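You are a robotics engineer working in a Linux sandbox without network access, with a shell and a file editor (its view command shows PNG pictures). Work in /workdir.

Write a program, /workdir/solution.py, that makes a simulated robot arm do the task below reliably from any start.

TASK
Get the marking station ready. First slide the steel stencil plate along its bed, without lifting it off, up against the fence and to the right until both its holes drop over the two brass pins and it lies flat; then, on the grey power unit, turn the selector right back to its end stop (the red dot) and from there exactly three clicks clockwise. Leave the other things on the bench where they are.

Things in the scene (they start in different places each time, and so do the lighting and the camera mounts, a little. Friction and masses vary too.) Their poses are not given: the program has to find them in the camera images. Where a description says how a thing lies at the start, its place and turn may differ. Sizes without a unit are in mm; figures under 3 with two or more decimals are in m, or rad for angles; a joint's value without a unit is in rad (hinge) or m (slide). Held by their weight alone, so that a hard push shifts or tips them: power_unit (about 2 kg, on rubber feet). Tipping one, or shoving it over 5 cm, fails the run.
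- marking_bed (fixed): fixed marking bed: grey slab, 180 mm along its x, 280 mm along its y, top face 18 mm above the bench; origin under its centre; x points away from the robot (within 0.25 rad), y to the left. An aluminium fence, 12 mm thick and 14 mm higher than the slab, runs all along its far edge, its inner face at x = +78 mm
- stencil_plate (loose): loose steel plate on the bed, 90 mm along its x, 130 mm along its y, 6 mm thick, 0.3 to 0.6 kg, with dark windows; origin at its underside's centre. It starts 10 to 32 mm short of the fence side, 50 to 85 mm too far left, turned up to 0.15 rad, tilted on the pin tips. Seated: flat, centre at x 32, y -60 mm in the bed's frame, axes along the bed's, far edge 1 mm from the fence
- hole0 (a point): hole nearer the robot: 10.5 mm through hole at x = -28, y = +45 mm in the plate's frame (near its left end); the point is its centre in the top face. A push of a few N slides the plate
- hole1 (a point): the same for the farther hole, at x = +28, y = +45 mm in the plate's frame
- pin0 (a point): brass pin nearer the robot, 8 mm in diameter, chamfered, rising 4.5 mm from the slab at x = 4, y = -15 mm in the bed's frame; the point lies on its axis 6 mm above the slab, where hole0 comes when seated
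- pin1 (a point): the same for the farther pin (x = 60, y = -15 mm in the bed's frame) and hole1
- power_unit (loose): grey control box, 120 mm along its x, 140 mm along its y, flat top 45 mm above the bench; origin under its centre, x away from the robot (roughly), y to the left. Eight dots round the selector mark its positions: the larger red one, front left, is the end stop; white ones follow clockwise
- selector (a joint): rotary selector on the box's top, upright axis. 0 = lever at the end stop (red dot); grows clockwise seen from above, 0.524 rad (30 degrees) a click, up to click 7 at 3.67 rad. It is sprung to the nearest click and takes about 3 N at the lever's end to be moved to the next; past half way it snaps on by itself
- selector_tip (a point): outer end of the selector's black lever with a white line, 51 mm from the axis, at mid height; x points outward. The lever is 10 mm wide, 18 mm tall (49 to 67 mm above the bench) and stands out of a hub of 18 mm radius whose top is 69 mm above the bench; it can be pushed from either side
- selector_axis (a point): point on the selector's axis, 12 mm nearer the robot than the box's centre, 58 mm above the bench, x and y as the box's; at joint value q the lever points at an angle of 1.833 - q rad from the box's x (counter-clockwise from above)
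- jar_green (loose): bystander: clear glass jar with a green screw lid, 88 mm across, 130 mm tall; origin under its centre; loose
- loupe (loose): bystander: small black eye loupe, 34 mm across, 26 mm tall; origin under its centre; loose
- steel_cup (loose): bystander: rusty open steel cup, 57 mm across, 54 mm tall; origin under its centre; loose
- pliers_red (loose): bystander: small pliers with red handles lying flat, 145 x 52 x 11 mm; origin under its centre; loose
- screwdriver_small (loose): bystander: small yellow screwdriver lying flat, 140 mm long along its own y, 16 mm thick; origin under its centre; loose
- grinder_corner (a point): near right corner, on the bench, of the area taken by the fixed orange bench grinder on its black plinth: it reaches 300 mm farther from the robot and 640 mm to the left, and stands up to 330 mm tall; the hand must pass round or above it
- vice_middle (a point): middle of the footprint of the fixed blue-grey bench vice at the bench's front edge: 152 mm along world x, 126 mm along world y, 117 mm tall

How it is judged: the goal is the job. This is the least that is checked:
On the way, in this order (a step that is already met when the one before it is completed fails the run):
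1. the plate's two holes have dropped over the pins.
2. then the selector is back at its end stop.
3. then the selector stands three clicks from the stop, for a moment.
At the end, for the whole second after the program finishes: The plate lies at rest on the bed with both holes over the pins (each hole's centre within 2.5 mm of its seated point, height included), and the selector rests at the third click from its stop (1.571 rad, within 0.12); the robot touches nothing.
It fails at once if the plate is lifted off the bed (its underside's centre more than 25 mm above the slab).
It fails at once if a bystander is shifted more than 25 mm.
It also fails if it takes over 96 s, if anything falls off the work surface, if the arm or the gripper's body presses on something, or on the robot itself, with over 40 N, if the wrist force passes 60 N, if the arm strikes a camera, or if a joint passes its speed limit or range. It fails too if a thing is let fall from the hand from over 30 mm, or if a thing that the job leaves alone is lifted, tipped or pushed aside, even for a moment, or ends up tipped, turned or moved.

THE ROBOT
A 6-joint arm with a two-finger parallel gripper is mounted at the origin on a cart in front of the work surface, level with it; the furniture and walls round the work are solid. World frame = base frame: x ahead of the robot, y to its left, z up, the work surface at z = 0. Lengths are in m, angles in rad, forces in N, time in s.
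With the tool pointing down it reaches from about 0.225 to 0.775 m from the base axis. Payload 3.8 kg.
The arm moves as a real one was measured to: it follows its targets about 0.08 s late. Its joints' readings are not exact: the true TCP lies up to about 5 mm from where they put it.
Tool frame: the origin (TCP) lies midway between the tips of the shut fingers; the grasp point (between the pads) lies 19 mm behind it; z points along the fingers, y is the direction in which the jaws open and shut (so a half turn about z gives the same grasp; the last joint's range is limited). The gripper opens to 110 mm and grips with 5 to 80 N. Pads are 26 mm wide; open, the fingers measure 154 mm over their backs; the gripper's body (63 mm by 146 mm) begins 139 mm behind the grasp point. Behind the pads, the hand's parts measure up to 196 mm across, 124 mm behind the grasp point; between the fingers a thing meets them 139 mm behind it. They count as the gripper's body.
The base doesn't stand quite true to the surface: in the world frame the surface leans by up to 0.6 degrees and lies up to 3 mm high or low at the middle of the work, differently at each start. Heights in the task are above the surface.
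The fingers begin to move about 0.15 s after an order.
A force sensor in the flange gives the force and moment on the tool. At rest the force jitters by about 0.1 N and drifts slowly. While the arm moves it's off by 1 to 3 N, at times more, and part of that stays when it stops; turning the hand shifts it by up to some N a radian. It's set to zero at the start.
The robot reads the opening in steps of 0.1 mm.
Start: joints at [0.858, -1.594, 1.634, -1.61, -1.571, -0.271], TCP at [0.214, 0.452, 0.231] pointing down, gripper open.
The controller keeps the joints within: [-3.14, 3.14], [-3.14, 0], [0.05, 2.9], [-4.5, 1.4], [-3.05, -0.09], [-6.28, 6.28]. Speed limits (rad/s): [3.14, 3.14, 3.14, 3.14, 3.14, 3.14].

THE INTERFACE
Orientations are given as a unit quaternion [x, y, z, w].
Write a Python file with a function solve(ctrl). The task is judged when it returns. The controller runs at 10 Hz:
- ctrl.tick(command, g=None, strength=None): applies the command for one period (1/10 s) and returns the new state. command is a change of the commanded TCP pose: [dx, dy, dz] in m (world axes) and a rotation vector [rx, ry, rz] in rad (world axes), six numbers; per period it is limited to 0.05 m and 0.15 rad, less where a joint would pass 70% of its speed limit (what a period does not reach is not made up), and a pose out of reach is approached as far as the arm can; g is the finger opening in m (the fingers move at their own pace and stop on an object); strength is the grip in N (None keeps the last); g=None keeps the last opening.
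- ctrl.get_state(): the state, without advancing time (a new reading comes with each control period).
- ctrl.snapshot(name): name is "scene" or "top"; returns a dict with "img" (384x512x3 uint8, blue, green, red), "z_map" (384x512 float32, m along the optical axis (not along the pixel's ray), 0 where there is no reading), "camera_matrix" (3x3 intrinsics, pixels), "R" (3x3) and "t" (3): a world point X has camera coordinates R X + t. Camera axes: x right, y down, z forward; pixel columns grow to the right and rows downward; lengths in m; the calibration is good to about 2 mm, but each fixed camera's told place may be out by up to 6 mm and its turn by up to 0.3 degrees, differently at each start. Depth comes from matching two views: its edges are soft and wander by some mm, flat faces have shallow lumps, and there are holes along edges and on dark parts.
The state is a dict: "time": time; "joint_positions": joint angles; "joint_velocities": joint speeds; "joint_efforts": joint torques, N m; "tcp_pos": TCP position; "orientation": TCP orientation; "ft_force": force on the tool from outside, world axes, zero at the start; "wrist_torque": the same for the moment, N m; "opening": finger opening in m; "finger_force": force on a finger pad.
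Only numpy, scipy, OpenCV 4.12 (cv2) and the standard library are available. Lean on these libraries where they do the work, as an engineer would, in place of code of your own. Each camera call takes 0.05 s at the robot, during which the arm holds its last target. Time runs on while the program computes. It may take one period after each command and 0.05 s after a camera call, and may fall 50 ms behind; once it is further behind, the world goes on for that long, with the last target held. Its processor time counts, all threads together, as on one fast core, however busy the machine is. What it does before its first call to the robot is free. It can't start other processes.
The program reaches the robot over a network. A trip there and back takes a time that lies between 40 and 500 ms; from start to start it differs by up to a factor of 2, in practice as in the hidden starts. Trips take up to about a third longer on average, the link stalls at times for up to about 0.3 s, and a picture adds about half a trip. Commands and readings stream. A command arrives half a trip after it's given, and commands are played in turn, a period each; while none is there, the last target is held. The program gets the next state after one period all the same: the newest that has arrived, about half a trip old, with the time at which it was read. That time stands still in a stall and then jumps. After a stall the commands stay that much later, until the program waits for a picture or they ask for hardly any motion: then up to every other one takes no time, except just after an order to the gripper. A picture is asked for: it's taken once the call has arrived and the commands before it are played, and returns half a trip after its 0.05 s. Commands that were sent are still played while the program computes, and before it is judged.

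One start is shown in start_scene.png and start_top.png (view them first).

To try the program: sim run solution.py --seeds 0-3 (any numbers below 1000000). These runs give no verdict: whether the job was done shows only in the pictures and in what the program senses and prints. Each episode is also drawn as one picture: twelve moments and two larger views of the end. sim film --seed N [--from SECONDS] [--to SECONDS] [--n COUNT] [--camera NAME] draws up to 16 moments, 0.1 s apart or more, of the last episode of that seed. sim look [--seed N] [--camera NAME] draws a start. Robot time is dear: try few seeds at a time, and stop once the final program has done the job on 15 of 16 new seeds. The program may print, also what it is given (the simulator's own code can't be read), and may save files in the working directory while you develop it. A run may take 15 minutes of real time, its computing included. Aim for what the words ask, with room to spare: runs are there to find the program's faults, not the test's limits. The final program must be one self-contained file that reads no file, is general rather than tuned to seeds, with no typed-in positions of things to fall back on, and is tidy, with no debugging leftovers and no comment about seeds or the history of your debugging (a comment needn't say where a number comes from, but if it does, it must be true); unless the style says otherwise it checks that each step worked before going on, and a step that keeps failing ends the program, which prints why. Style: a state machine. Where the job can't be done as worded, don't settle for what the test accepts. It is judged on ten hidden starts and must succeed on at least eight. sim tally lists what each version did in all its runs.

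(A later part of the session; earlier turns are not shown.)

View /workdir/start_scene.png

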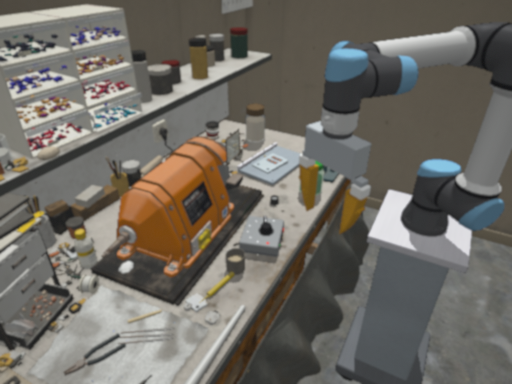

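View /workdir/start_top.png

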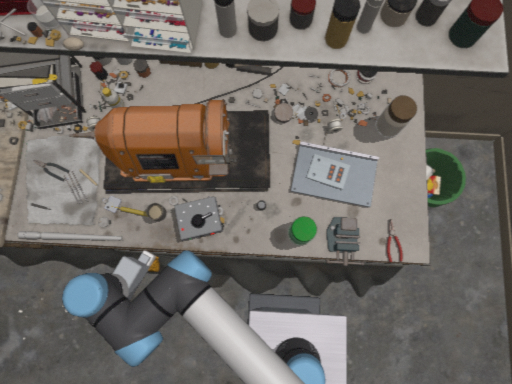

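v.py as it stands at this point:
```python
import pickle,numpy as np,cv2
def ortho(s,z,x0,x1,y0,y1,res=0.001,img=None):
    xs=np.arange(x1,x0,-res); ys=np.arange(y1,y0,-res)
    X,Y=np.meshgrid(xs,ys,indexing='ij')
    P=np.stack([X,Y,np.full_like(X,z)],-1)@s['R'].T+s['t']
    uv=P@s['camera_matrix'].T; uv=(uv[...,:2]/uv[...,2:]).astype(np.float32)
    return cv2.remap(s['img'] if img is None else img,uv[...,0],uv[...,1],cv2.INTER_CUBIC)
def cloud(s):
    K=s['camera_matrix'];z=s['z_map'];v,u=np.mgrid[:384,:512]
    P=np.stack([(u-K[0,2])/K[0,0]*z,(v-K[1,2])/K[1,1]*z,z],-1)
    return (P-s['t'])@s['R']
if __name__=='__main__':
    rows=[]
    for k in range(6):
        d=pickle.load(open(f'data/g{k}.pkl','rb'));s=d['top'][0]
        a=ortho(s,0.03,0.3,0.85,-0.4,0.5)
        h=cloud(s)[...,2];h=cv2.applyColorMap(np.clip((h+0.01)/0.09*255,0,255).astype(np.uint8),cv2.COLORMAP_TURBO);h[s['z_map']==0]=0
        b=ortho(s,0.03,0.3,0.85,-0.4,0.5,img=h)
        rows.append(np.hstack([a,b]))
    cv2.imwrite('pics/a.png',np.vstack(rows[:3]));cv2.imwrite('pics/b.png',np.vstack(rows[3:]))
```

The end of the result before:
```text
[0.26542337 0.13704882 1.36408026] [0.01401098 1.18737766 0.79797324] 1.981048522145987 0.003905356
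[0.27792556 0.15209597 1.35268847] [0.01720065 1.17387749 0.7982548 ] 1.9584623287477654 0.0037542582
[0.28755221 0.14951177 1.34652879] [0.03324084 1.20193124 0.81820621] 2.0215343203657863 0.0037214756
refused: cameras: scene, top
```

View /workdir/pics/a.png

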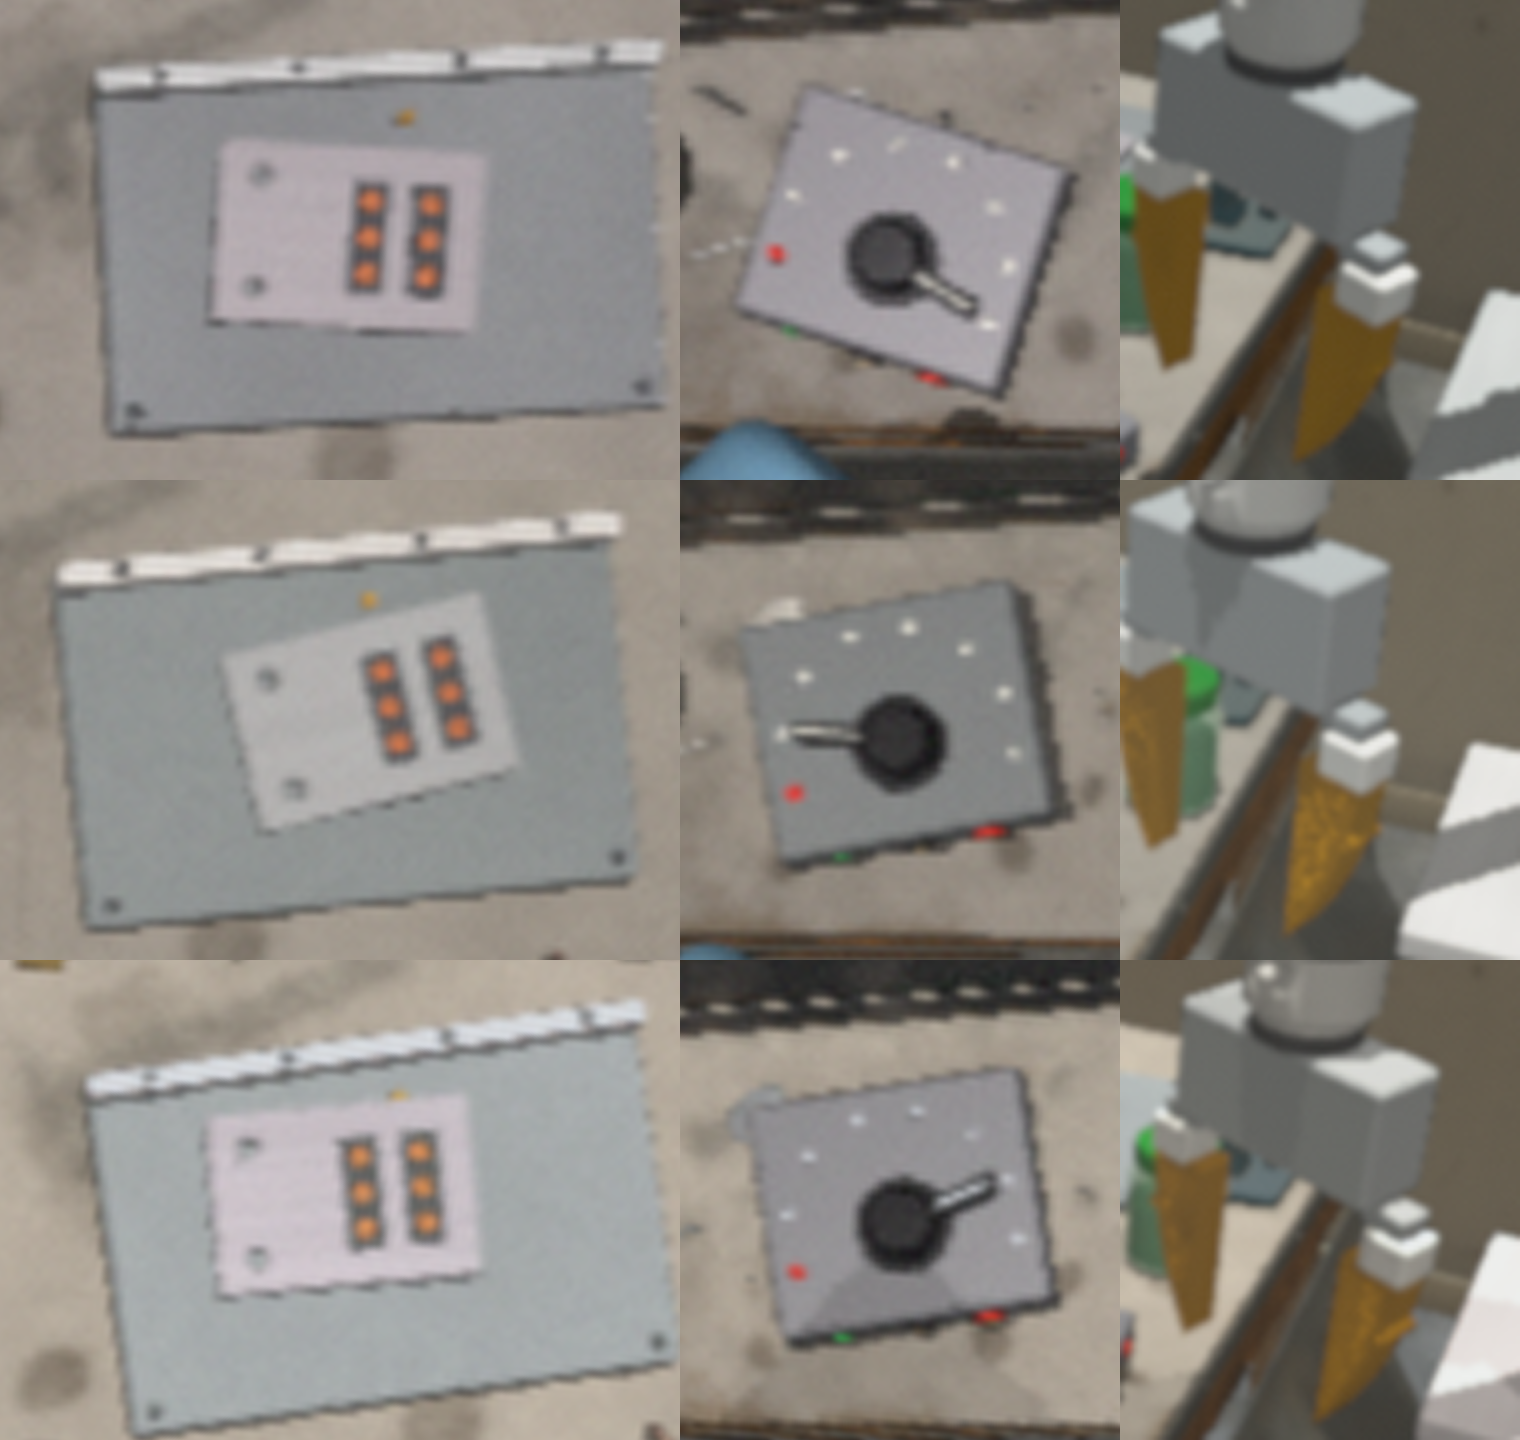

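```bash
cd /workdir; cat > p_head.py <<'E'
"""Get the marking station ready: seat the stencil plate, then set the selector.

The top camera finds the things to within about a centimetre, and touch does the
rest. The plate is pushed by its edges with two spread fingertips. The selector's
lever is carried round between the fingers, which are held apart like a fork.
"""
from collections import namedtuple

import cv2
import numpy as np
from scipy.optimize import least_squares
from scipy.spatial.transform import Rotation
from scipy.special import expit

cv2.setNumThreads(1)
MM = 1e-3

# Sizes of the things, each in its own frame.
BED_HALF = np.array([90, 140]) * MM
BED_TOP = 18 * MM
FENCE_X = 78 * MM
PLATE_HALF = np.array([45, 65]) * MM
PLATE_THICKNESS = 6 * MM
PIN_HEIGHT = 4.5 * MM
HOLES = np.array([[-28, 45], [28, 45]]) * MM
SEAT = np.array([32, -60]) * MM
BOX_HALF = np.array([60, 70]) * MM
BOX_TOP = 45 * MM
AXIS = np.array([-12, 0]) * MM
HUB_RADIUS = 18 * MM
STOP_ANGLE = 1.833
CLICK = np.pi / 6
GOAL_CLICK = 3


class StepFailed(Exception):
    """A step did not have the effect that it should have had."""


def heading(angle):
    return np.array([np.cos(angle), np.sin(angle)])


def wrap(angle, period=2 * np.pi):
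    return (angle + period / 2) % period - period / 2


class Pose(namedtuple("Pose", "x y yaw")):
    """A frame lying on the bench."""

    @property
    def axes(self):
        return np.array([heading(self.yaw), heading(self.yaw + np.pi / 2)])

    def to_world(self, points):
        return np.asarray(points) @ self.axes + (self.x, self.y)

    def to_local(self, points):
        return (np.asarray(points) - (self.x, self.y)) @ self.axes.T


# --------------------------------------------------------------------------- vision

class Patch(namedtuple("Patch", "centre half height rounding turn", defaults=(0.0, 0.0))):
    """A level, evenly coloured rounded rectangle, in the frame of the thing it is part of."""

    def distance(self, points):
        """Signed distance of points from the outline, negative inside."""
        local = Pose(*self.centre, self.turn).to_local(points)
        dx = np.abs(local[..., 0]) - self.half[0] + self.rounding
        dy = np.abs(local[..., 1]) - self.half[1] + self.rounding
        outside = np.hypot(np.maximum(dx, 0), np.maximum(dy, 0))
        return outside + np.minimum(np.maximum(dx, dy), 0) - self.rounding


def disc(centre, radius, height):
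    return Patch(centre, (radius, radius), height, radius)


# A model is a list of layers, bottom first. The patches of a layer share a colour.
def bed_model():
    fence = (FENCE_X + 6 * MM, 0), (6 * MM, BED_HALF[1])
    return [[Patch((0, 0), BED_HALF, 0)],
            [Patch((0, 0), BED_HALF, BED_TOP)],
            [Patch(*fence, BED_TOP)],
            [Patch(*fence, BED_TOP + 14 * MM)]]


def plate_model(top):
    rows = (-10 * MM, -40 * MM)
    return [[Patch((0, 0), PLATE_HALF, top - PLATE_THICKNESS)],
            [Patch((0, 0), PLATE_HALF, top)],
            [disc(hole, 5.25 * MM, top) for hole in HOLES],
            [Patch((0, y), (28 * MM, 9 * MM), top) for y in rows],
            [disc((x * MM, y), 6 * MM, top) for x in (-18, 0, 18) for y in rows]]


def box_model(click=None):
    dots = [AXIS + 58 * MM * heading(STOP_ANGLE - k * CLICK) for k in range(8)]
    model = [[Patch((0, 0), BOX_HALF, 0)],
             [Patch((0, 0), BOX_HALF, BOX_TOP)],
             [disc(dots[0], 4.5 * MM, BOX_TOP)],
             [disc(dot, 3 * MM, BOX_TOP) for dot in dots[1:]],
             [disc(AXIS, 23 * MM, BOX_TOP + 2 * MM), disc(AXIS, HUB_RADIUS, 69 * MM)]]
    if click is not None:
        angle = STOP_ANGLE - click * CLICK
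        middle = AXIS + 34 * MM * heading(angle)
        model += [[Patch(middle, (17 * MM, 5 * MM), z * MM, 0, angle) for z in (49, 67)],
                  [Patch(middle, (15 * MM, 1.5 * MM), 67 * MM, 0, angle)]]
    return model


class View:
    """One picture from the top camera. Heights are measured from the bench."""

    REACH = np.array([[0.28, -0.55], [0.82, 0.55]])
    CELL = 4 * MM

    def __init__(self, shot, bench=None):
        self.image = shot["img"].astype(np.float32)
        self.depth = shot["z_map"]
        self.projection = shot["camera_matrix"] @ np.c_[shot["R"], shot["t"]]
        self.eye = -shot["R"].T @ shot["t"]
        rows, columns = np.indices(self.depth.shape)
        pixels = np.dstack([columns, rows, np.ones_like(rows)])
        self.rays = pixels @ np.linalg.inv(self.projection[:, :3]).T
        self.bench = self._bench_level() if bench is None else bench

    def _bench_level(self):
        points = self.eye + self.rays * self.depth[..., None]
        near = np.all((points[..., :2] > self.REACH[0]) & (points[..., :2] < self.REACH[1]), -1)
        z = points[near & (self.depth > 0), 2]
        level = 0.0
        for band in (15, 10, 8, 8):
            level = np.median(z[np.abs(z - level) < band * MM])
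        return float(level)

    def _hit(self, rays, height):
        """World x, y where rays meet a level plane."""
        return self.eye[:2] + rays[..., :2] * (self.bench + height - self.eye[2]) / rays[..., 2:]

    def _pixels(self, points, height):
        rest = np.broadcast_to([self.bench + height, 1], points.shape)
        image = np.concatenate([points, rest], -1) @ self.projection.T
        return (image[..., :2] / image[..., 2:]).astype(np.float32)

    def _grid(self, low, high):
        spans = [np.arange(a, b, self.CELL) for a, b in zip(low, high)]
        return np.dstack(np.meshgrid(*spans, indexing="ij"))

    def _search(self, picture, grid, paint, radius, yaws):
        """The pose at which paint(points in the thing's frame) best matches the picture."""
        n = int(radius / self.CELL)
        offsets = (np.dstack(np.indices((2 * n + 1,) * 2)) - n) * self.CELL
        picture = cv2.copyMakeBorder(picture, n, n, n, n, cv2.BORDER_CONSTANT,
                                     value=float(np.median(picture)))
        found = []
        for yaw in yaws:
            template = paint(Pose(0, 0, yaw).to_local(offsets)).astype(np.float32)
            _, score, _, (j, i) = cv2.minMaxLoc(cv2.matchTemplate(picture, template, cv2.TM_CCORR))
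            found.append((score, Pose(*grid[i, j], yaw)))
        return max(found)[1]

    def _search_block(self, half, top, tolerance, yaws):
        """Rough pose, from depth, of a flat-topped block that stands clear on the bench."""
        grid = self._grid(*self.REACH)
        heights = (self.eye[2] + self.rays[..., 2] * self.depth - self.bench).astype(np.float32)
        heights = cv2.remap(cv2.medianBlur(heights, 3), self._pixels(grid, top), None,
                            cv2.INTER_NEAREST)
        level = (np.abs(heights - top) < tolerance).astype(np.float32)

        def paint(points):
            distance = Patch((0, 0), half, top).distance(points)
            return 1.0 * (distance < 0) - 1.0 * ((distance > 0) & (distance < 25 * MM))

        return self._search(level, grid, paint, np.hypot(*half) + 25 * MM, yaws)

    def _select(self, pose, outline, inner, outer):
        """Rays and colours of the pixels at a signed distance from inner to outer."""
        distance = outline.distance(pose.to_local(self._hit(self.rays, outline.height)))
        chosen = (distance > inner) & (distance < outer)
        return self.rays[chosen], self.image[chosen]

    def _misfit(self, pose, model, pixels, blur=1.2 * MM):
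        """Colour residuals of a model whose layers are given their best colours."""
        rays, colours = pixels
        uncovered, shares = np.ones(len(rays)), []
        for layer in reversed(model):
            distance = np.min([p.distance(Pose(*pose).to_local(self._hit(rays, p.height)))
                               for p in layer], 0)
            shares.append(uncovered * expit(-distance / blur))
            uncovered = uncovered - shares[-1]
        shares = np.array(shares + [uncovered])
        palette = np.linalg.solve(shares @ shares.T + 1e-3 * np.eye(len(shares)), shares @ colours)
        return (shares.T @ palette - colours).ravel()

    def _unexplained(self, pose, model, pixels):
        """The share of the pixels' variance that the model leaves."""
        return np.mean(self._misfit(pose, model, pixels) ** 2) / pixels[1].var(0).mean()

    def _refine(self, pose, model, outline, inner=-np.inf):
        """Fit a model to the colours, coarsely and then finely. Returns pose and pixels."""
        for blur, margin in ((2.5 * MM, 12 * MM), (1.2 * MM, 7 * MM)):
            pixels = self._select(pose, outline, inner, margin)
            fit = least_squares(self._misfit, pose, args=(model, pixels, blur), loss="soft_l1",
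                                f_scale=10, x_scale=(1, 1, 10), ftol=1e-4, max_nfev=12)
            pose = Pose(*fit.x)
        return pose, pixels

    def _require(self, name, pose, model, pixels, limit):
        left = self._unexplained(pose, model, pixels)
        if left > limit:
            raise StepFailed(f"the {name} is not clearly seen (misfit {left:.2f})")

    def find_bed(self):
        model = bed_model()
        pose = self._search_block(BED_HALF, BED_TOP + 5 * MM, 13 * MM, np.arange(-0.32, 0.33, 0.04))
        pose, pixels = self._refine(pose, model, model[1][0], inner=-22 * MM)
        self._require("bed", pose, model, pixels, 0.5)
        return pose

    def find_plate(self, bed, top):
        """The plate's pose if its top face is at the given height."""
        model = plate_model(top)
        reach = BED_HALF + 30 * MM
        grid = self._grid(-reach, reach)
        grey = cv2.remap(self.image.min(-1), self._pixels(bed.to_world(grid), top), None,
                         cv2.INTER_LINEAR)
        on_slab = Patch((-6 * MM, 0), BED_HALF - (10 * MM, 4 * MM), top).distance(grid) < 0
        grey = (grey - np.median(grey[on_slab])) * on_slab

        def paint(points):
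            windows = np.any([p.distance(points) < 0 for p in model[3]], 0)
            return 1.0 * (model[1][0].distance(points) < 0) - 4.0 * windows

        rough = self._search(grey, grid, paint, np.hypot(*PLATE_HALF), np.arange(-0.6, 0.61, 0.06))
        pose = Pose(*bed.to_world(rough[:2]), bed.yaw + rough.yaw)
        pose, pixels = self._refine(pose, model, model[1][0], clip=bed)
        self._require("plate", pose, model, pixels, 0.5)
        return pose

    def find_box(self):
        """The power unit's pose and the click at which its selector stands."""
        model = box_model()
        outline = model[1][0]
        rough = self._search_block(BOX_HALF, BOX_TOP + 5 * MM, 16 * MM, np.arange(-0.9, 0.91, 0.06))
        pose, pixels = self._refine(rough, model, outline)
        click = min(range(8), key=lambda k: self._unexplained(pose, box_model(k), pixels))
        pose, pixels = self._refine(pose, box_model(click), outline)
        self._require("power unit", pose, box_model(click), pixels, 0.5)
        return pose, click
E
python3 - <<'E'
s=open('/workdir/p_head.py').read()
s=s.replace('''    def _select(self, pose, outline, inner, outer):
        """Rays and colours of the pixels at a signed distance from inner to outer."""
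        distance = outline.distance(pose.to_local(self._hit(self.rays, outline.height)))
        chosen = (distance > inner) & (distance < outer)
''','''    def _select(self, pose, outline, margin, keep):
        """Rays and colours of the pixels within a margin of an outline that pass keep(x, y)."""
        reach = np.add(outline.half, margin) * [[1, 1], [1, -1], [-1, 1], [-1, -1]]
        corners = self._pixels(pose.to_world(reach), outline.height).astype(int).clip(0)
        window = tuple(slice(a, b + 1) for a, b in zip(corners.min(0)[::-1], corners.max(0)[::-1]))
        points = self._hit(self.rays[window], outline.height)
        chosen = (outline.distance(pose.to_local(points)) < margin) & keep(points)
''').replace("return self.rays[chosen], self.image[chosen]","return self.rays[window][chosen], self.image[window][chosen]").replace("keep(x, y)","keep()")
s=s.replace("outline, inner=-np.inf):","outline, keep=lambda points: True):").replace("self._select(pose, outline, inner, margin)","self._select(pose, outline, margin, keep)")
s=s.replace('''        pose = self._search_block(BED_HALF, BED_TOP + 5 * MM, 13 * MM, np.arange(-0.32, 0.33, 0.04))
        pose, pixels = self._refine(pose, model, model[1][0], inner=-22 * MM)
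''','''        outline = model[1][0]
        rough = self._search_block(BED_HALF, BED_TOP + 5 * MM, 13 * MM, np.arange(-0.32, 0.33, 0.04))
        pose, pixels = self._refine(rough, model, outline,
                                    lambda points: outline.distance(rough.to_local(points)) > -22 * MM)
''')
s=s.replace('''model[1][0], clip=bed)''','''model[1][0],
                                    lambda points: bed.to_local(points)[..., 0] < FENCE_X - 4 * MM)''')
open('/workdir/p_head.py','w').write(s)
E
cat > tv.py <<'E'
import pickle,time,sys,glob
from p_head import *
import p_head
from v import ortho
_r=View._require
def req(self,name,pose,model,pixels,limit): print('   ',name,round(self._unexplained(pose,model,pixels),3),end='')
View._require=req
def draw(s,v,items,c,w):
    ims=[]
    z=0.03;res=.0005
    im=ortho(s,z,c[0]-.12,c[0]+.12,c[1]-w,c[1]+w,res)[:480,:int(2*w/res)-1].copy()
    xs=c[0]+.12-np.arange(im.shape[0])*res;ys=c[1]+w-np.arange(im.shape[1])*res
    P=np.dstack(np.meshgrid(xs,ys,indexing='ij'));rays=np.dstack([P,np.full(P.shape[:2],z)])-v.eye
    for pose,model in items:
        for l in model[1:]:
            for p in l:
                im[abs(p.distance(pose.to_local(v._hit(rays,p.height))))<.00022]=(0,255,0)
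    return im
if __name__=='__main__':
  out=[]
  for k in range(6):
    d=pickle.load(open(f'data/g{k}.pkl','rb'))
    for s in d['top'][:2]:
        t=time.process_time();v=View(s);b=v.find_bed();t1=time.process_time();p=v.find_plate(b,.028);t2=time.process_time();u,c=v.find_box();t3=time.process_time()
        print('\n',k,round(v.bench,4),np.round(b,4),np.round(b.to_local(p[:2])*1e3,1),round(p.yaw-b.yaw,3),np.round(u,4),c,np.round([t1-t,t2-t1,t3-t2],2))
    out.append(np.hstack([draw(s,v,[(b,bed_model()),(p,plate_model(.028))],b,.165),draw(s,v,[(u,box_model(c))],u,.11)]))
  cv2.imwrite('pics/a.png',np.vstack([np.hstack(out[i:i+2]) for i in(0,2,4)]))
E
OPENBLAS_NUM_THREADS=1 python3 tv.py
```

View /workdir/pics/a.png

```text
    bed 0.187    plate 0.057    power unit 0.113
 0 -0.0044 [ 0.6082 -0.1928  0.0524] [ 0.1 18.4] -0.113 [ 0.4276  0.3011 -0.3147] 7 [0.16 0.09 0.36]
    bed 0.186    plate 0.058    power unit 0.115
 0 -0.0046 [ 0.6083 -0.1928  0.0525] [ 0.1 18.4] -0.113 [ 0.4276  0.3011 -0.314 ] 7 [0.16 0.11 0.35]
    bed 0.19    plate 0.067    power unit 0.139
 1 0.0019 [ 0.6529 -0.1281  0.2349] [15.3  3.1] -0.082 [0.4195 0.1807 0.0218] 5 [0.12 0.09 0.37]
    bed 0.194    plate 0.067    power unit 0.138
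 1 0.0024 [ 0.6528 -0.1281  0.2349] [15.3  3.1] -0.082 [0.4195 0.1807 0.0214] 5 [0.13 0.08 0.39]
    bed 0.169    plate 0.046    power unit 0.163
 2 -0.0001 [ 0.61   -0.2363  0.0954] [ 2.9 -8.6] 0.147 [0.4452 0.2773 0.1799] 1 [0.12 0.08 0.21]
    bed 0.168    plate 0.047    power unit 0.16
 2 -0.0001 [ 0.61   -0.2363  0.0957] [ 2.9 -8.6] 0.146 [0.4452 0.2773 0.1797] 1 [0.11 0.09 0.28]
    bed 0.223    plate 0.094    power unit 0.188
 3 -0.0012 [ 0.6016 -0.1296 -0.1029] [ 1.3 15.4] 0.049 [0.4297 0.3226 0.5003] 6 [0.15 0.1  0.36]
    bed 0.228    plate 0.094    power unit 0.188
 3 -0.0009 [ 0.6015 -0.1296 -0.1029] [ 1.4 15.4] 0.05 [0.4297 0.3225 0.5005] 6 [0.15 0.1  0.26]
    bed 0.226    plate 0.05    power unit 0.116
 4 0.0057 [ 0.5898 -0.143   0.1382] [14.3 21.8] -0.05 [0.4383 0.2652 0.1512] 6 [0.14 0.09 0.3 ]
    bed 0.225    plate 0.05    power unit 0.116
 4 0.0055 [ 0.5899 -0.1431  0.1381] [14.2 21.8] -0.051 [0.4383 0.2652 0.151 ] 6 [0.12 0.09 0.29]
    bed 0.216    plate 0.041    power unit 0.124
 5 -0.0005 [ 0.6004 -0.0817  0.0698] [ 4.8 -0.3] -0.132 [ 0.4283  0.3062 -0.3383] 1 [0.1  0.07 0.23]
    bed 0.411    plate 0.042    power unit 0.124
 5 -0.0001 [ 0.6064 -0.0805  0.0673] [-1.4 -0.9] -0.129 [ 0.4282  0.3061 -0.3399] 1 [0.13 0.07 0.31]
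```

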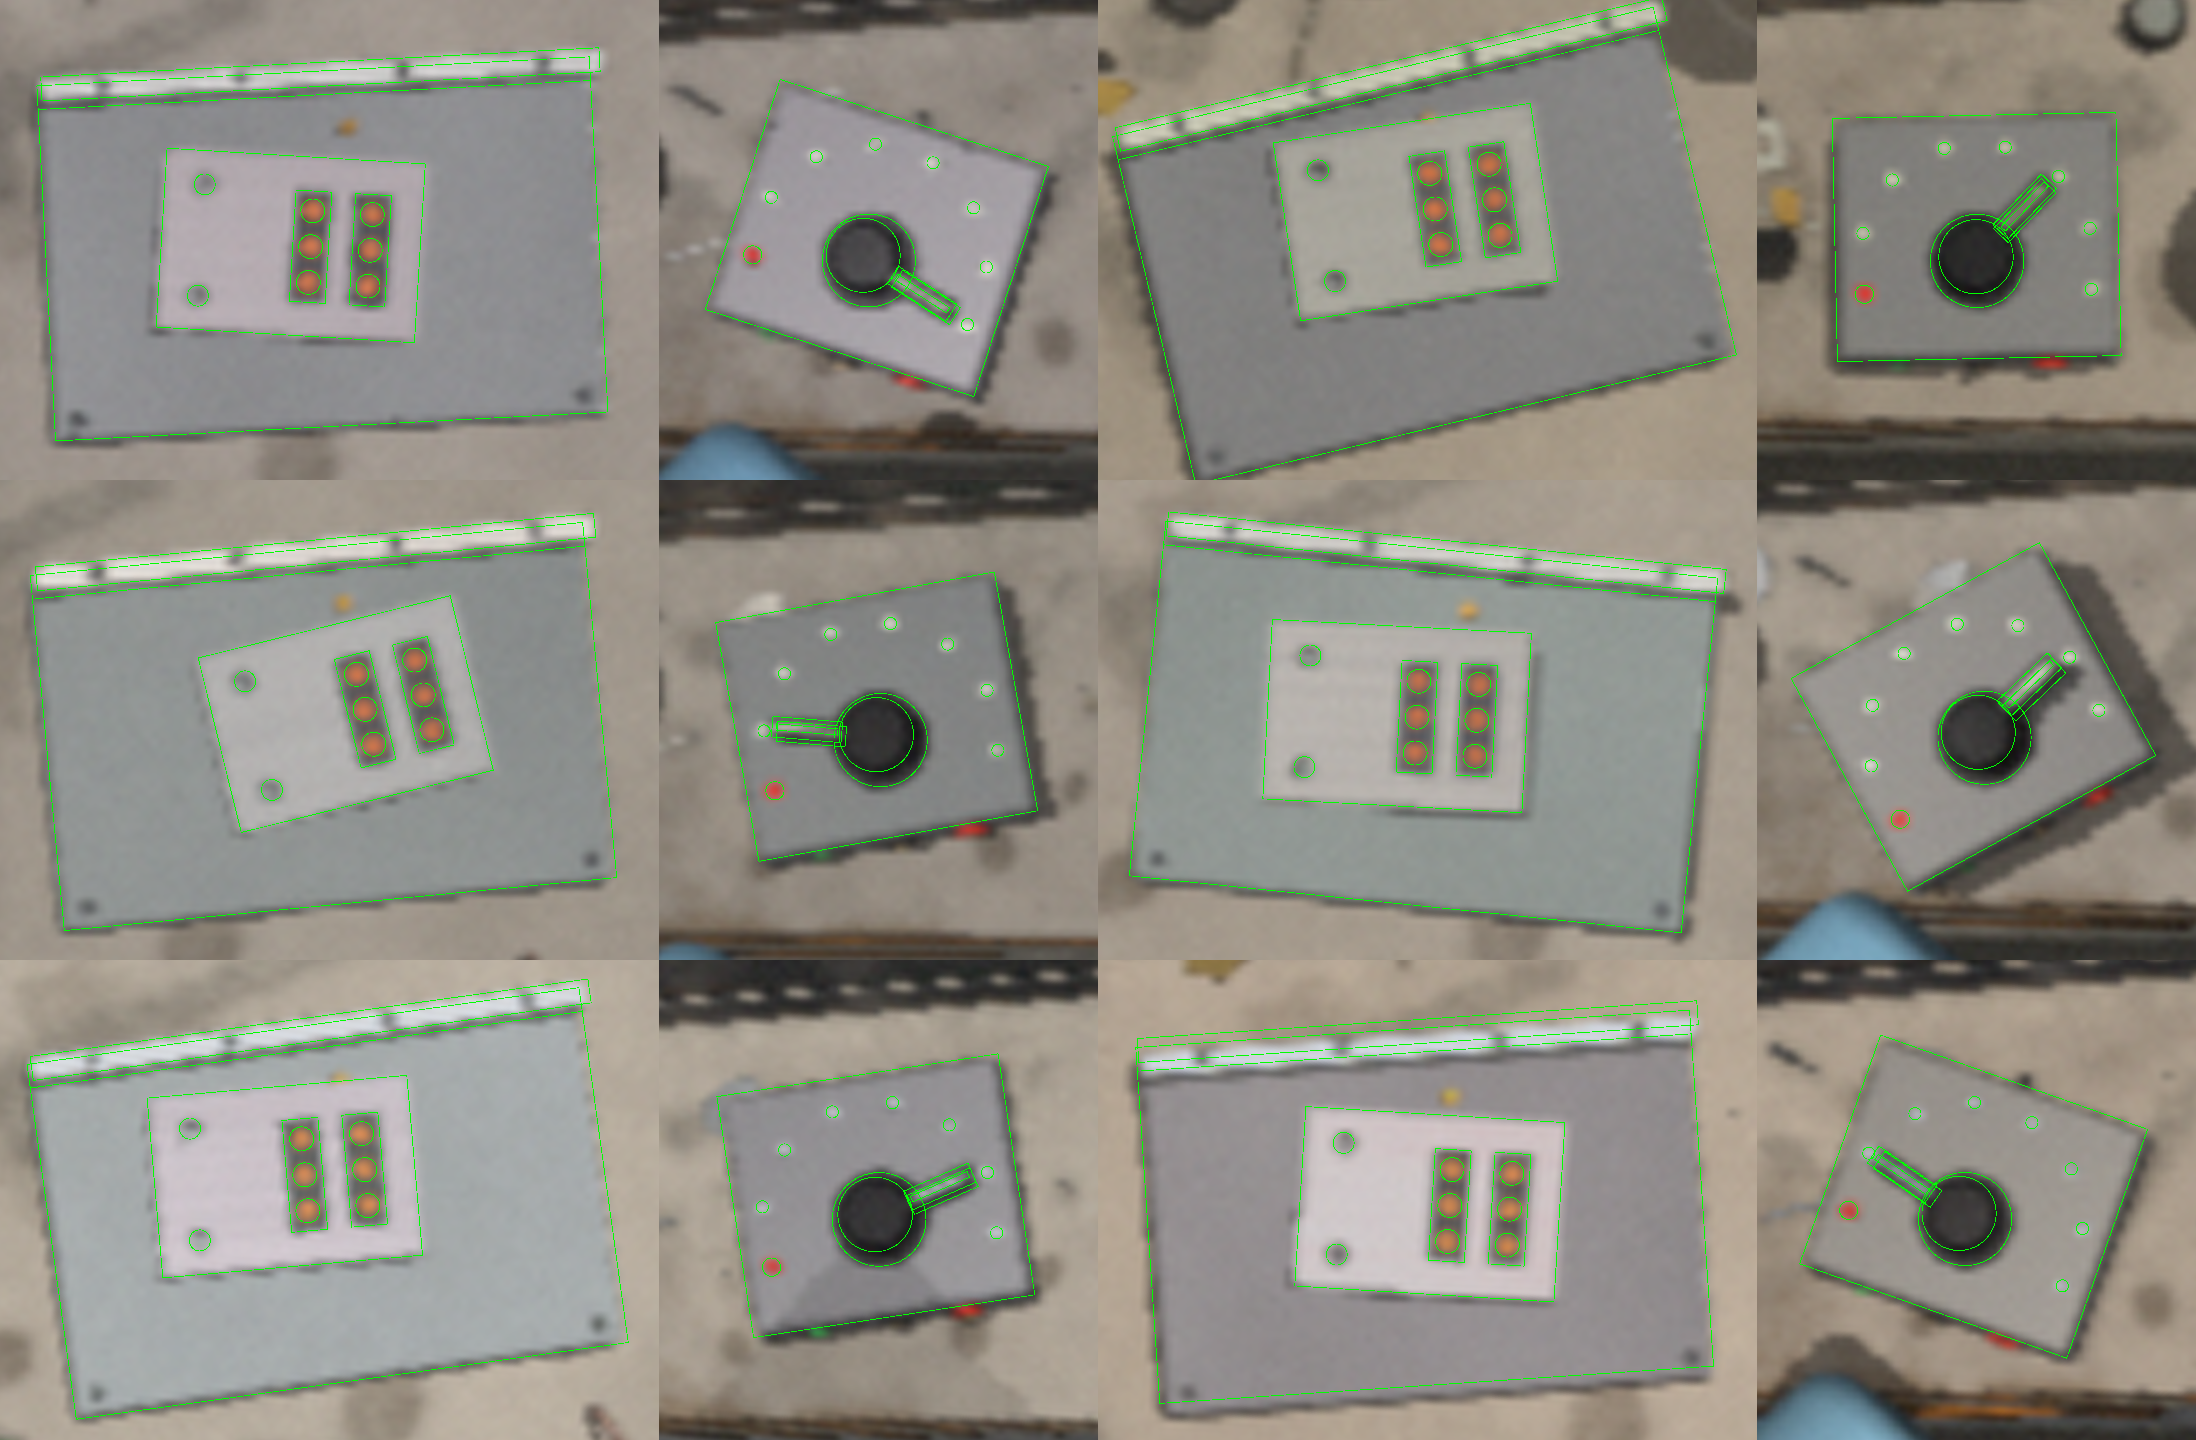

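```bash
cd /workdir; python3 - <<'E'
s=open('p_head.py').read()
a=s.index('    def _refine(');b=s.index('    def _require(')
s=s[:a]+'''    def _refine(self, guesses, model, keep=lambda points: True):
        """Fit a model to the colours, coarsely from each guess and then finely from the best.

        The model's second layer is its outline. Returns the pose and the pixels used.
        """
        def fit(pose, pixels, blur):
            return least_squares(self._misfit, pose, args=(model, pixels, blur), loss="soft_l1",
                                 f_scale=10, x_scale=(1, 1, 10), ftol=1e-4, max_nfev=12)

        pixels = self._select(guesses[0], model[1][0], 14 * MM, keep)
        best = min((fit(guess, pixels, 2 * MM) for guess in guesses), key=lambda f: f.cost)
        pixels = self._select(Pose(*best.x), model[1][0], 7 * MM, keep)
        return Pose(*fit(best.x, pixels, 1.2 * MM).x), pixels

'''+s[b:]
s=s.replace('''        pose, pixels = self._refine(rough, model, outline,
                                    lambda points: outline.distance(rough.to_local(points)) > -22 * MM)
''','''        guesses = [Pose(*rough.to_world((dx * MM, 0)), rough.yaw) for dx in (0, -6, 6)]
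        pose, pixels = self._refine(
            guesses, model, lambda points: outline.distance(rough.to_local(points)) > -22 * MM)
''')
s=s.replace('''self._refine(pose, model, model[1][0],
                                    lambda''','''self._refine(
            [pose], model, lambda''')
s=s.replace('''        model = box_model()
        outline = model[1][0]
''','').replace('''self._refine(rough, model, outline)''','''self._refine([rough._replace(yaw=yaw) for yaw in yaws], box_model())''').replace("self._refine(pose, box_model(click), outline)","self._refine([pose], box_model(click))")
s=s.replace('''np.arange(-0.9, 0.91, 0.06))
''','''np.arange(-0.9, 0.91, 0.06))
        # The box is nearly square, so depth alone may be out by a quarter turn.
        yaws = [yaw for yaw in rough.yaw + np.array([0, -0.5, 0.5]) * np.pi if abs(yaw) < 1.0]
''')
open('p_head.py','w').write(s)
E
OPENBLAS_NUM_THREADS=1 python3 tv.py
cat > p_arm.py <<'E'


# --------------------------------------------------------------------------- motion

PERIOD = 0.1
UP = np.array([0.0, 0.0, 1.0])


def level(xy):
    return np.array([xy[0], xy[1], 0.0])


class Arm:
    """Moves the hand, always pointing down. Its yaw is the heading of the pads' width."""

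    def __init__(self, ctrl):
        self.ctrl = ctrl
        self.state = ctrl.get_state()
        self.target = self.position.copy()
        self.yaw = self.home_yaw = self.measured_yaw

    @property
    def position(self):
        return np.asarray(self.state["tcp_pos"])

    @property
    def force(self):
        return np.asarray(self.state["ft_force"])

    @property
    def measured_yaw(self):
        x_axis = Rotation.from_quat(self.state["orientation"]).apply([1, 0, 0])
        return np.arctan2(x_axis[1], x_axis[0])

    def step(self, target=None, yaw=None, **grip):
        """One control period."""
        target = self.target if target is None else np.array(target)
        yaw = self.yaw if yaw is None else yaw
        self.state = self.ctrl.tick([*(target - self.target), 0, 0, yaw - self.yaw], **grip)
        self.target, self.yaw = target, yaw

    def settle(self):
        """Wait until the readings show the arm at rest after the last command."""
        for waited in range(20):
            before = self.state["time"]
            self.step()
            resting = np.abs(self.state["joint_velocities"]).max() < 0.01
            arrived = np.linalg.norm(self.target - self.position) < 1 * MM or waited >= 6
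            if waited >= 2 and self.state["time"] > before and resting and arrived:
                return

    def move(self, target, yaw=None, speed=0.3):
        """A straight move with a smooth start and end."""
        start, start_yaw = self.target, self.yaw
        shift = np.asarray(target) - start
        turn = 0.0 if yaw is None else yaw - start_yaw
        length = np.linalg.norm(shift)
        duration = max(1.5 * length / speed, 1.5 * abs(turn) / 1.3, np.sqrt(6 * length / 1.5), PERIOD)
        count = int(np.ceil(duration / PERIOD))
        for s in np.arange(1, count + 1) / count:
            s = s * s * (3 - 2 * s)
            self.step(start + s * shift, start_yaw + s * turn)

    def nearest_yaw(self, yaw):
        """The same line of the jaws, with the least turn of the wrist."""
        return self.yaw + wrap(yaw - self.yaw, np.pi)
E
cat > log.py <<'E'

import pickle as _p, os as _o
class _Log:
    def __init__(s,c): s.c=c; s.rows=[]; s.shots=[]; s.cmd=np.r_[c.get_state()['tcp_pos'],0,0,0]
    def get_state(s): return s.c.get_state()
    def snapshot(s,n):
        r=s.c.snapshot(n); s.shots.append((len(s.rows),n,r)); return r
    def tick(s,cmd,**k):
        st=s.c.tick(cmd,**k); s.cmd=s.cmd+cmd; s.rows.append(dict(st,cmd=s.cmd,g=k.get('g'))); return st
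_solve=solve
def solve(ctrl):
    l=_Log(ctrl)
    try: _solve(l)
    finally:
        k=len(_o.listdir('/workdir/logs')); _p.dump((l.rows,l.shots),open('/workdir/logs/%d.pkl'%k,'wb')); print('log',k)
E
cat > e1.py <<'E'
def feel(arm,d,dist,v,thr):
    arm.settle(); f0=arm.force; s=arm.target
    for i in range(int(dist/v/PERIOD)):
        arm.step(arm.target+d*v*PERIOD)
        if -(arm.force-f0)@d>thr:
            p=arm.position; arm.step(p); arm.settle(); print(arm.state['time'],'touch',p); return p
    print('none'); return arm.position
def solve(ctrl):
    arm=Arm(ctrl); v=View(ctrl.snapshot('top')); bed=v.find_bed(); pl=v.find_plate(bed,.028); box,click=v.find_box()
    print(bed,pl,box,click,v.bench)
    loc=bed.to_local(pl[:2]); ex,ey=map(level,bed.axes)
    arm.step(g=.07,strength=40)
    p=level(bed.to_world((loc[0]-.045-.03,loc[1])))
    arm.move(p+UP*.2,arm.nearest_yaw(bed.yaw)); arm.move(p+UP*.032)
    z=feel(arm,-UP,.03,.006,3)[2]
    arm.move(p+UP*(z+.002))
    c=feel(arm,ex,.07,.008,8); print(bed.to_local(c[:2]))
    arm.move(arm.target-ex*.005); arm.move(arm.target+UP*.04)
    arm.step(g=.045)
    p=level(bed.to_world((.031,loc[1]+.065+.03)))
    arm.move(p+UP*(z+.04),arm.nearest_yaw(bed.yaw+np.pi/2)); arm.move(p+UP*(z+.007))
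    z=feel(arm,-UP,.03,.006,3)[2]
    arm.move(p+UP*(z+.002))
    d=-ey+.04*ex
    c=feel(arm,d,loc[1]+.06+.035,.010,8); print(bed.to_local(c[:2]))
    arm.move(arm.target+ey*.005); arm.move(arm.target+UP*.2)
    p=level(box.to_world(AXIS)); la=box.yaw+STOP_ANGLE-click*CLICK
    arm.step(g=.08)
    arm.move(p+UP*.21,arm.nearest_yaw(la))
    v=View(ctrl.snapshot('top'),v.bench); pl=v.find_plate(bed,.024); print(bed.to_local(pl[:2]),pl.yaw-bed.yaw)
    arm.move(p+UP*.058)
    z=feel(arm,-UP,.03,.006,3)[2]
    arm.move(p+UP*(z+.008)); arm.settle()
    arm.step(g=.03,strength=5)
    for i in range(20): arm.step()
    arm.step(g=.08)
    for i in range(8): arm.step()
    arm.move(p+UP*.2)
E
mkdir -p logs; cat p_head.py p_arm.py e1.py log.py > t.py; sim run t.py --seeds 0
cat > pl.py <<'E'
import pickle,sys,numpy as np
r,sh=pickle.load(open(f'logs/{sys.argv[1]}.pkl','rb'))
a,b=float(sys.argv[2]),float(sys.argv[3]); st=int(sys.argv[4]) if len(sys.argv)>4 else 1
np.set_printoptions(suppress=True,linewidth=200,precision=1,floatmode='fixed')
for x in r[::st]:
    if a<=x['time']<=b: print('%.2f'%x['time'],x['tcp_pos']*1e3,(x['cmd'][:3]-x['tcp_pos'])*1e3,'%.2f'%x['cmd'][5],x['ft_force'],'%.2f %.1f %.1f'%(x['wrist_torque'][2],x['opening']*1e3,x['finger_force']))
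E
python3 pl.py 0 3 60
```

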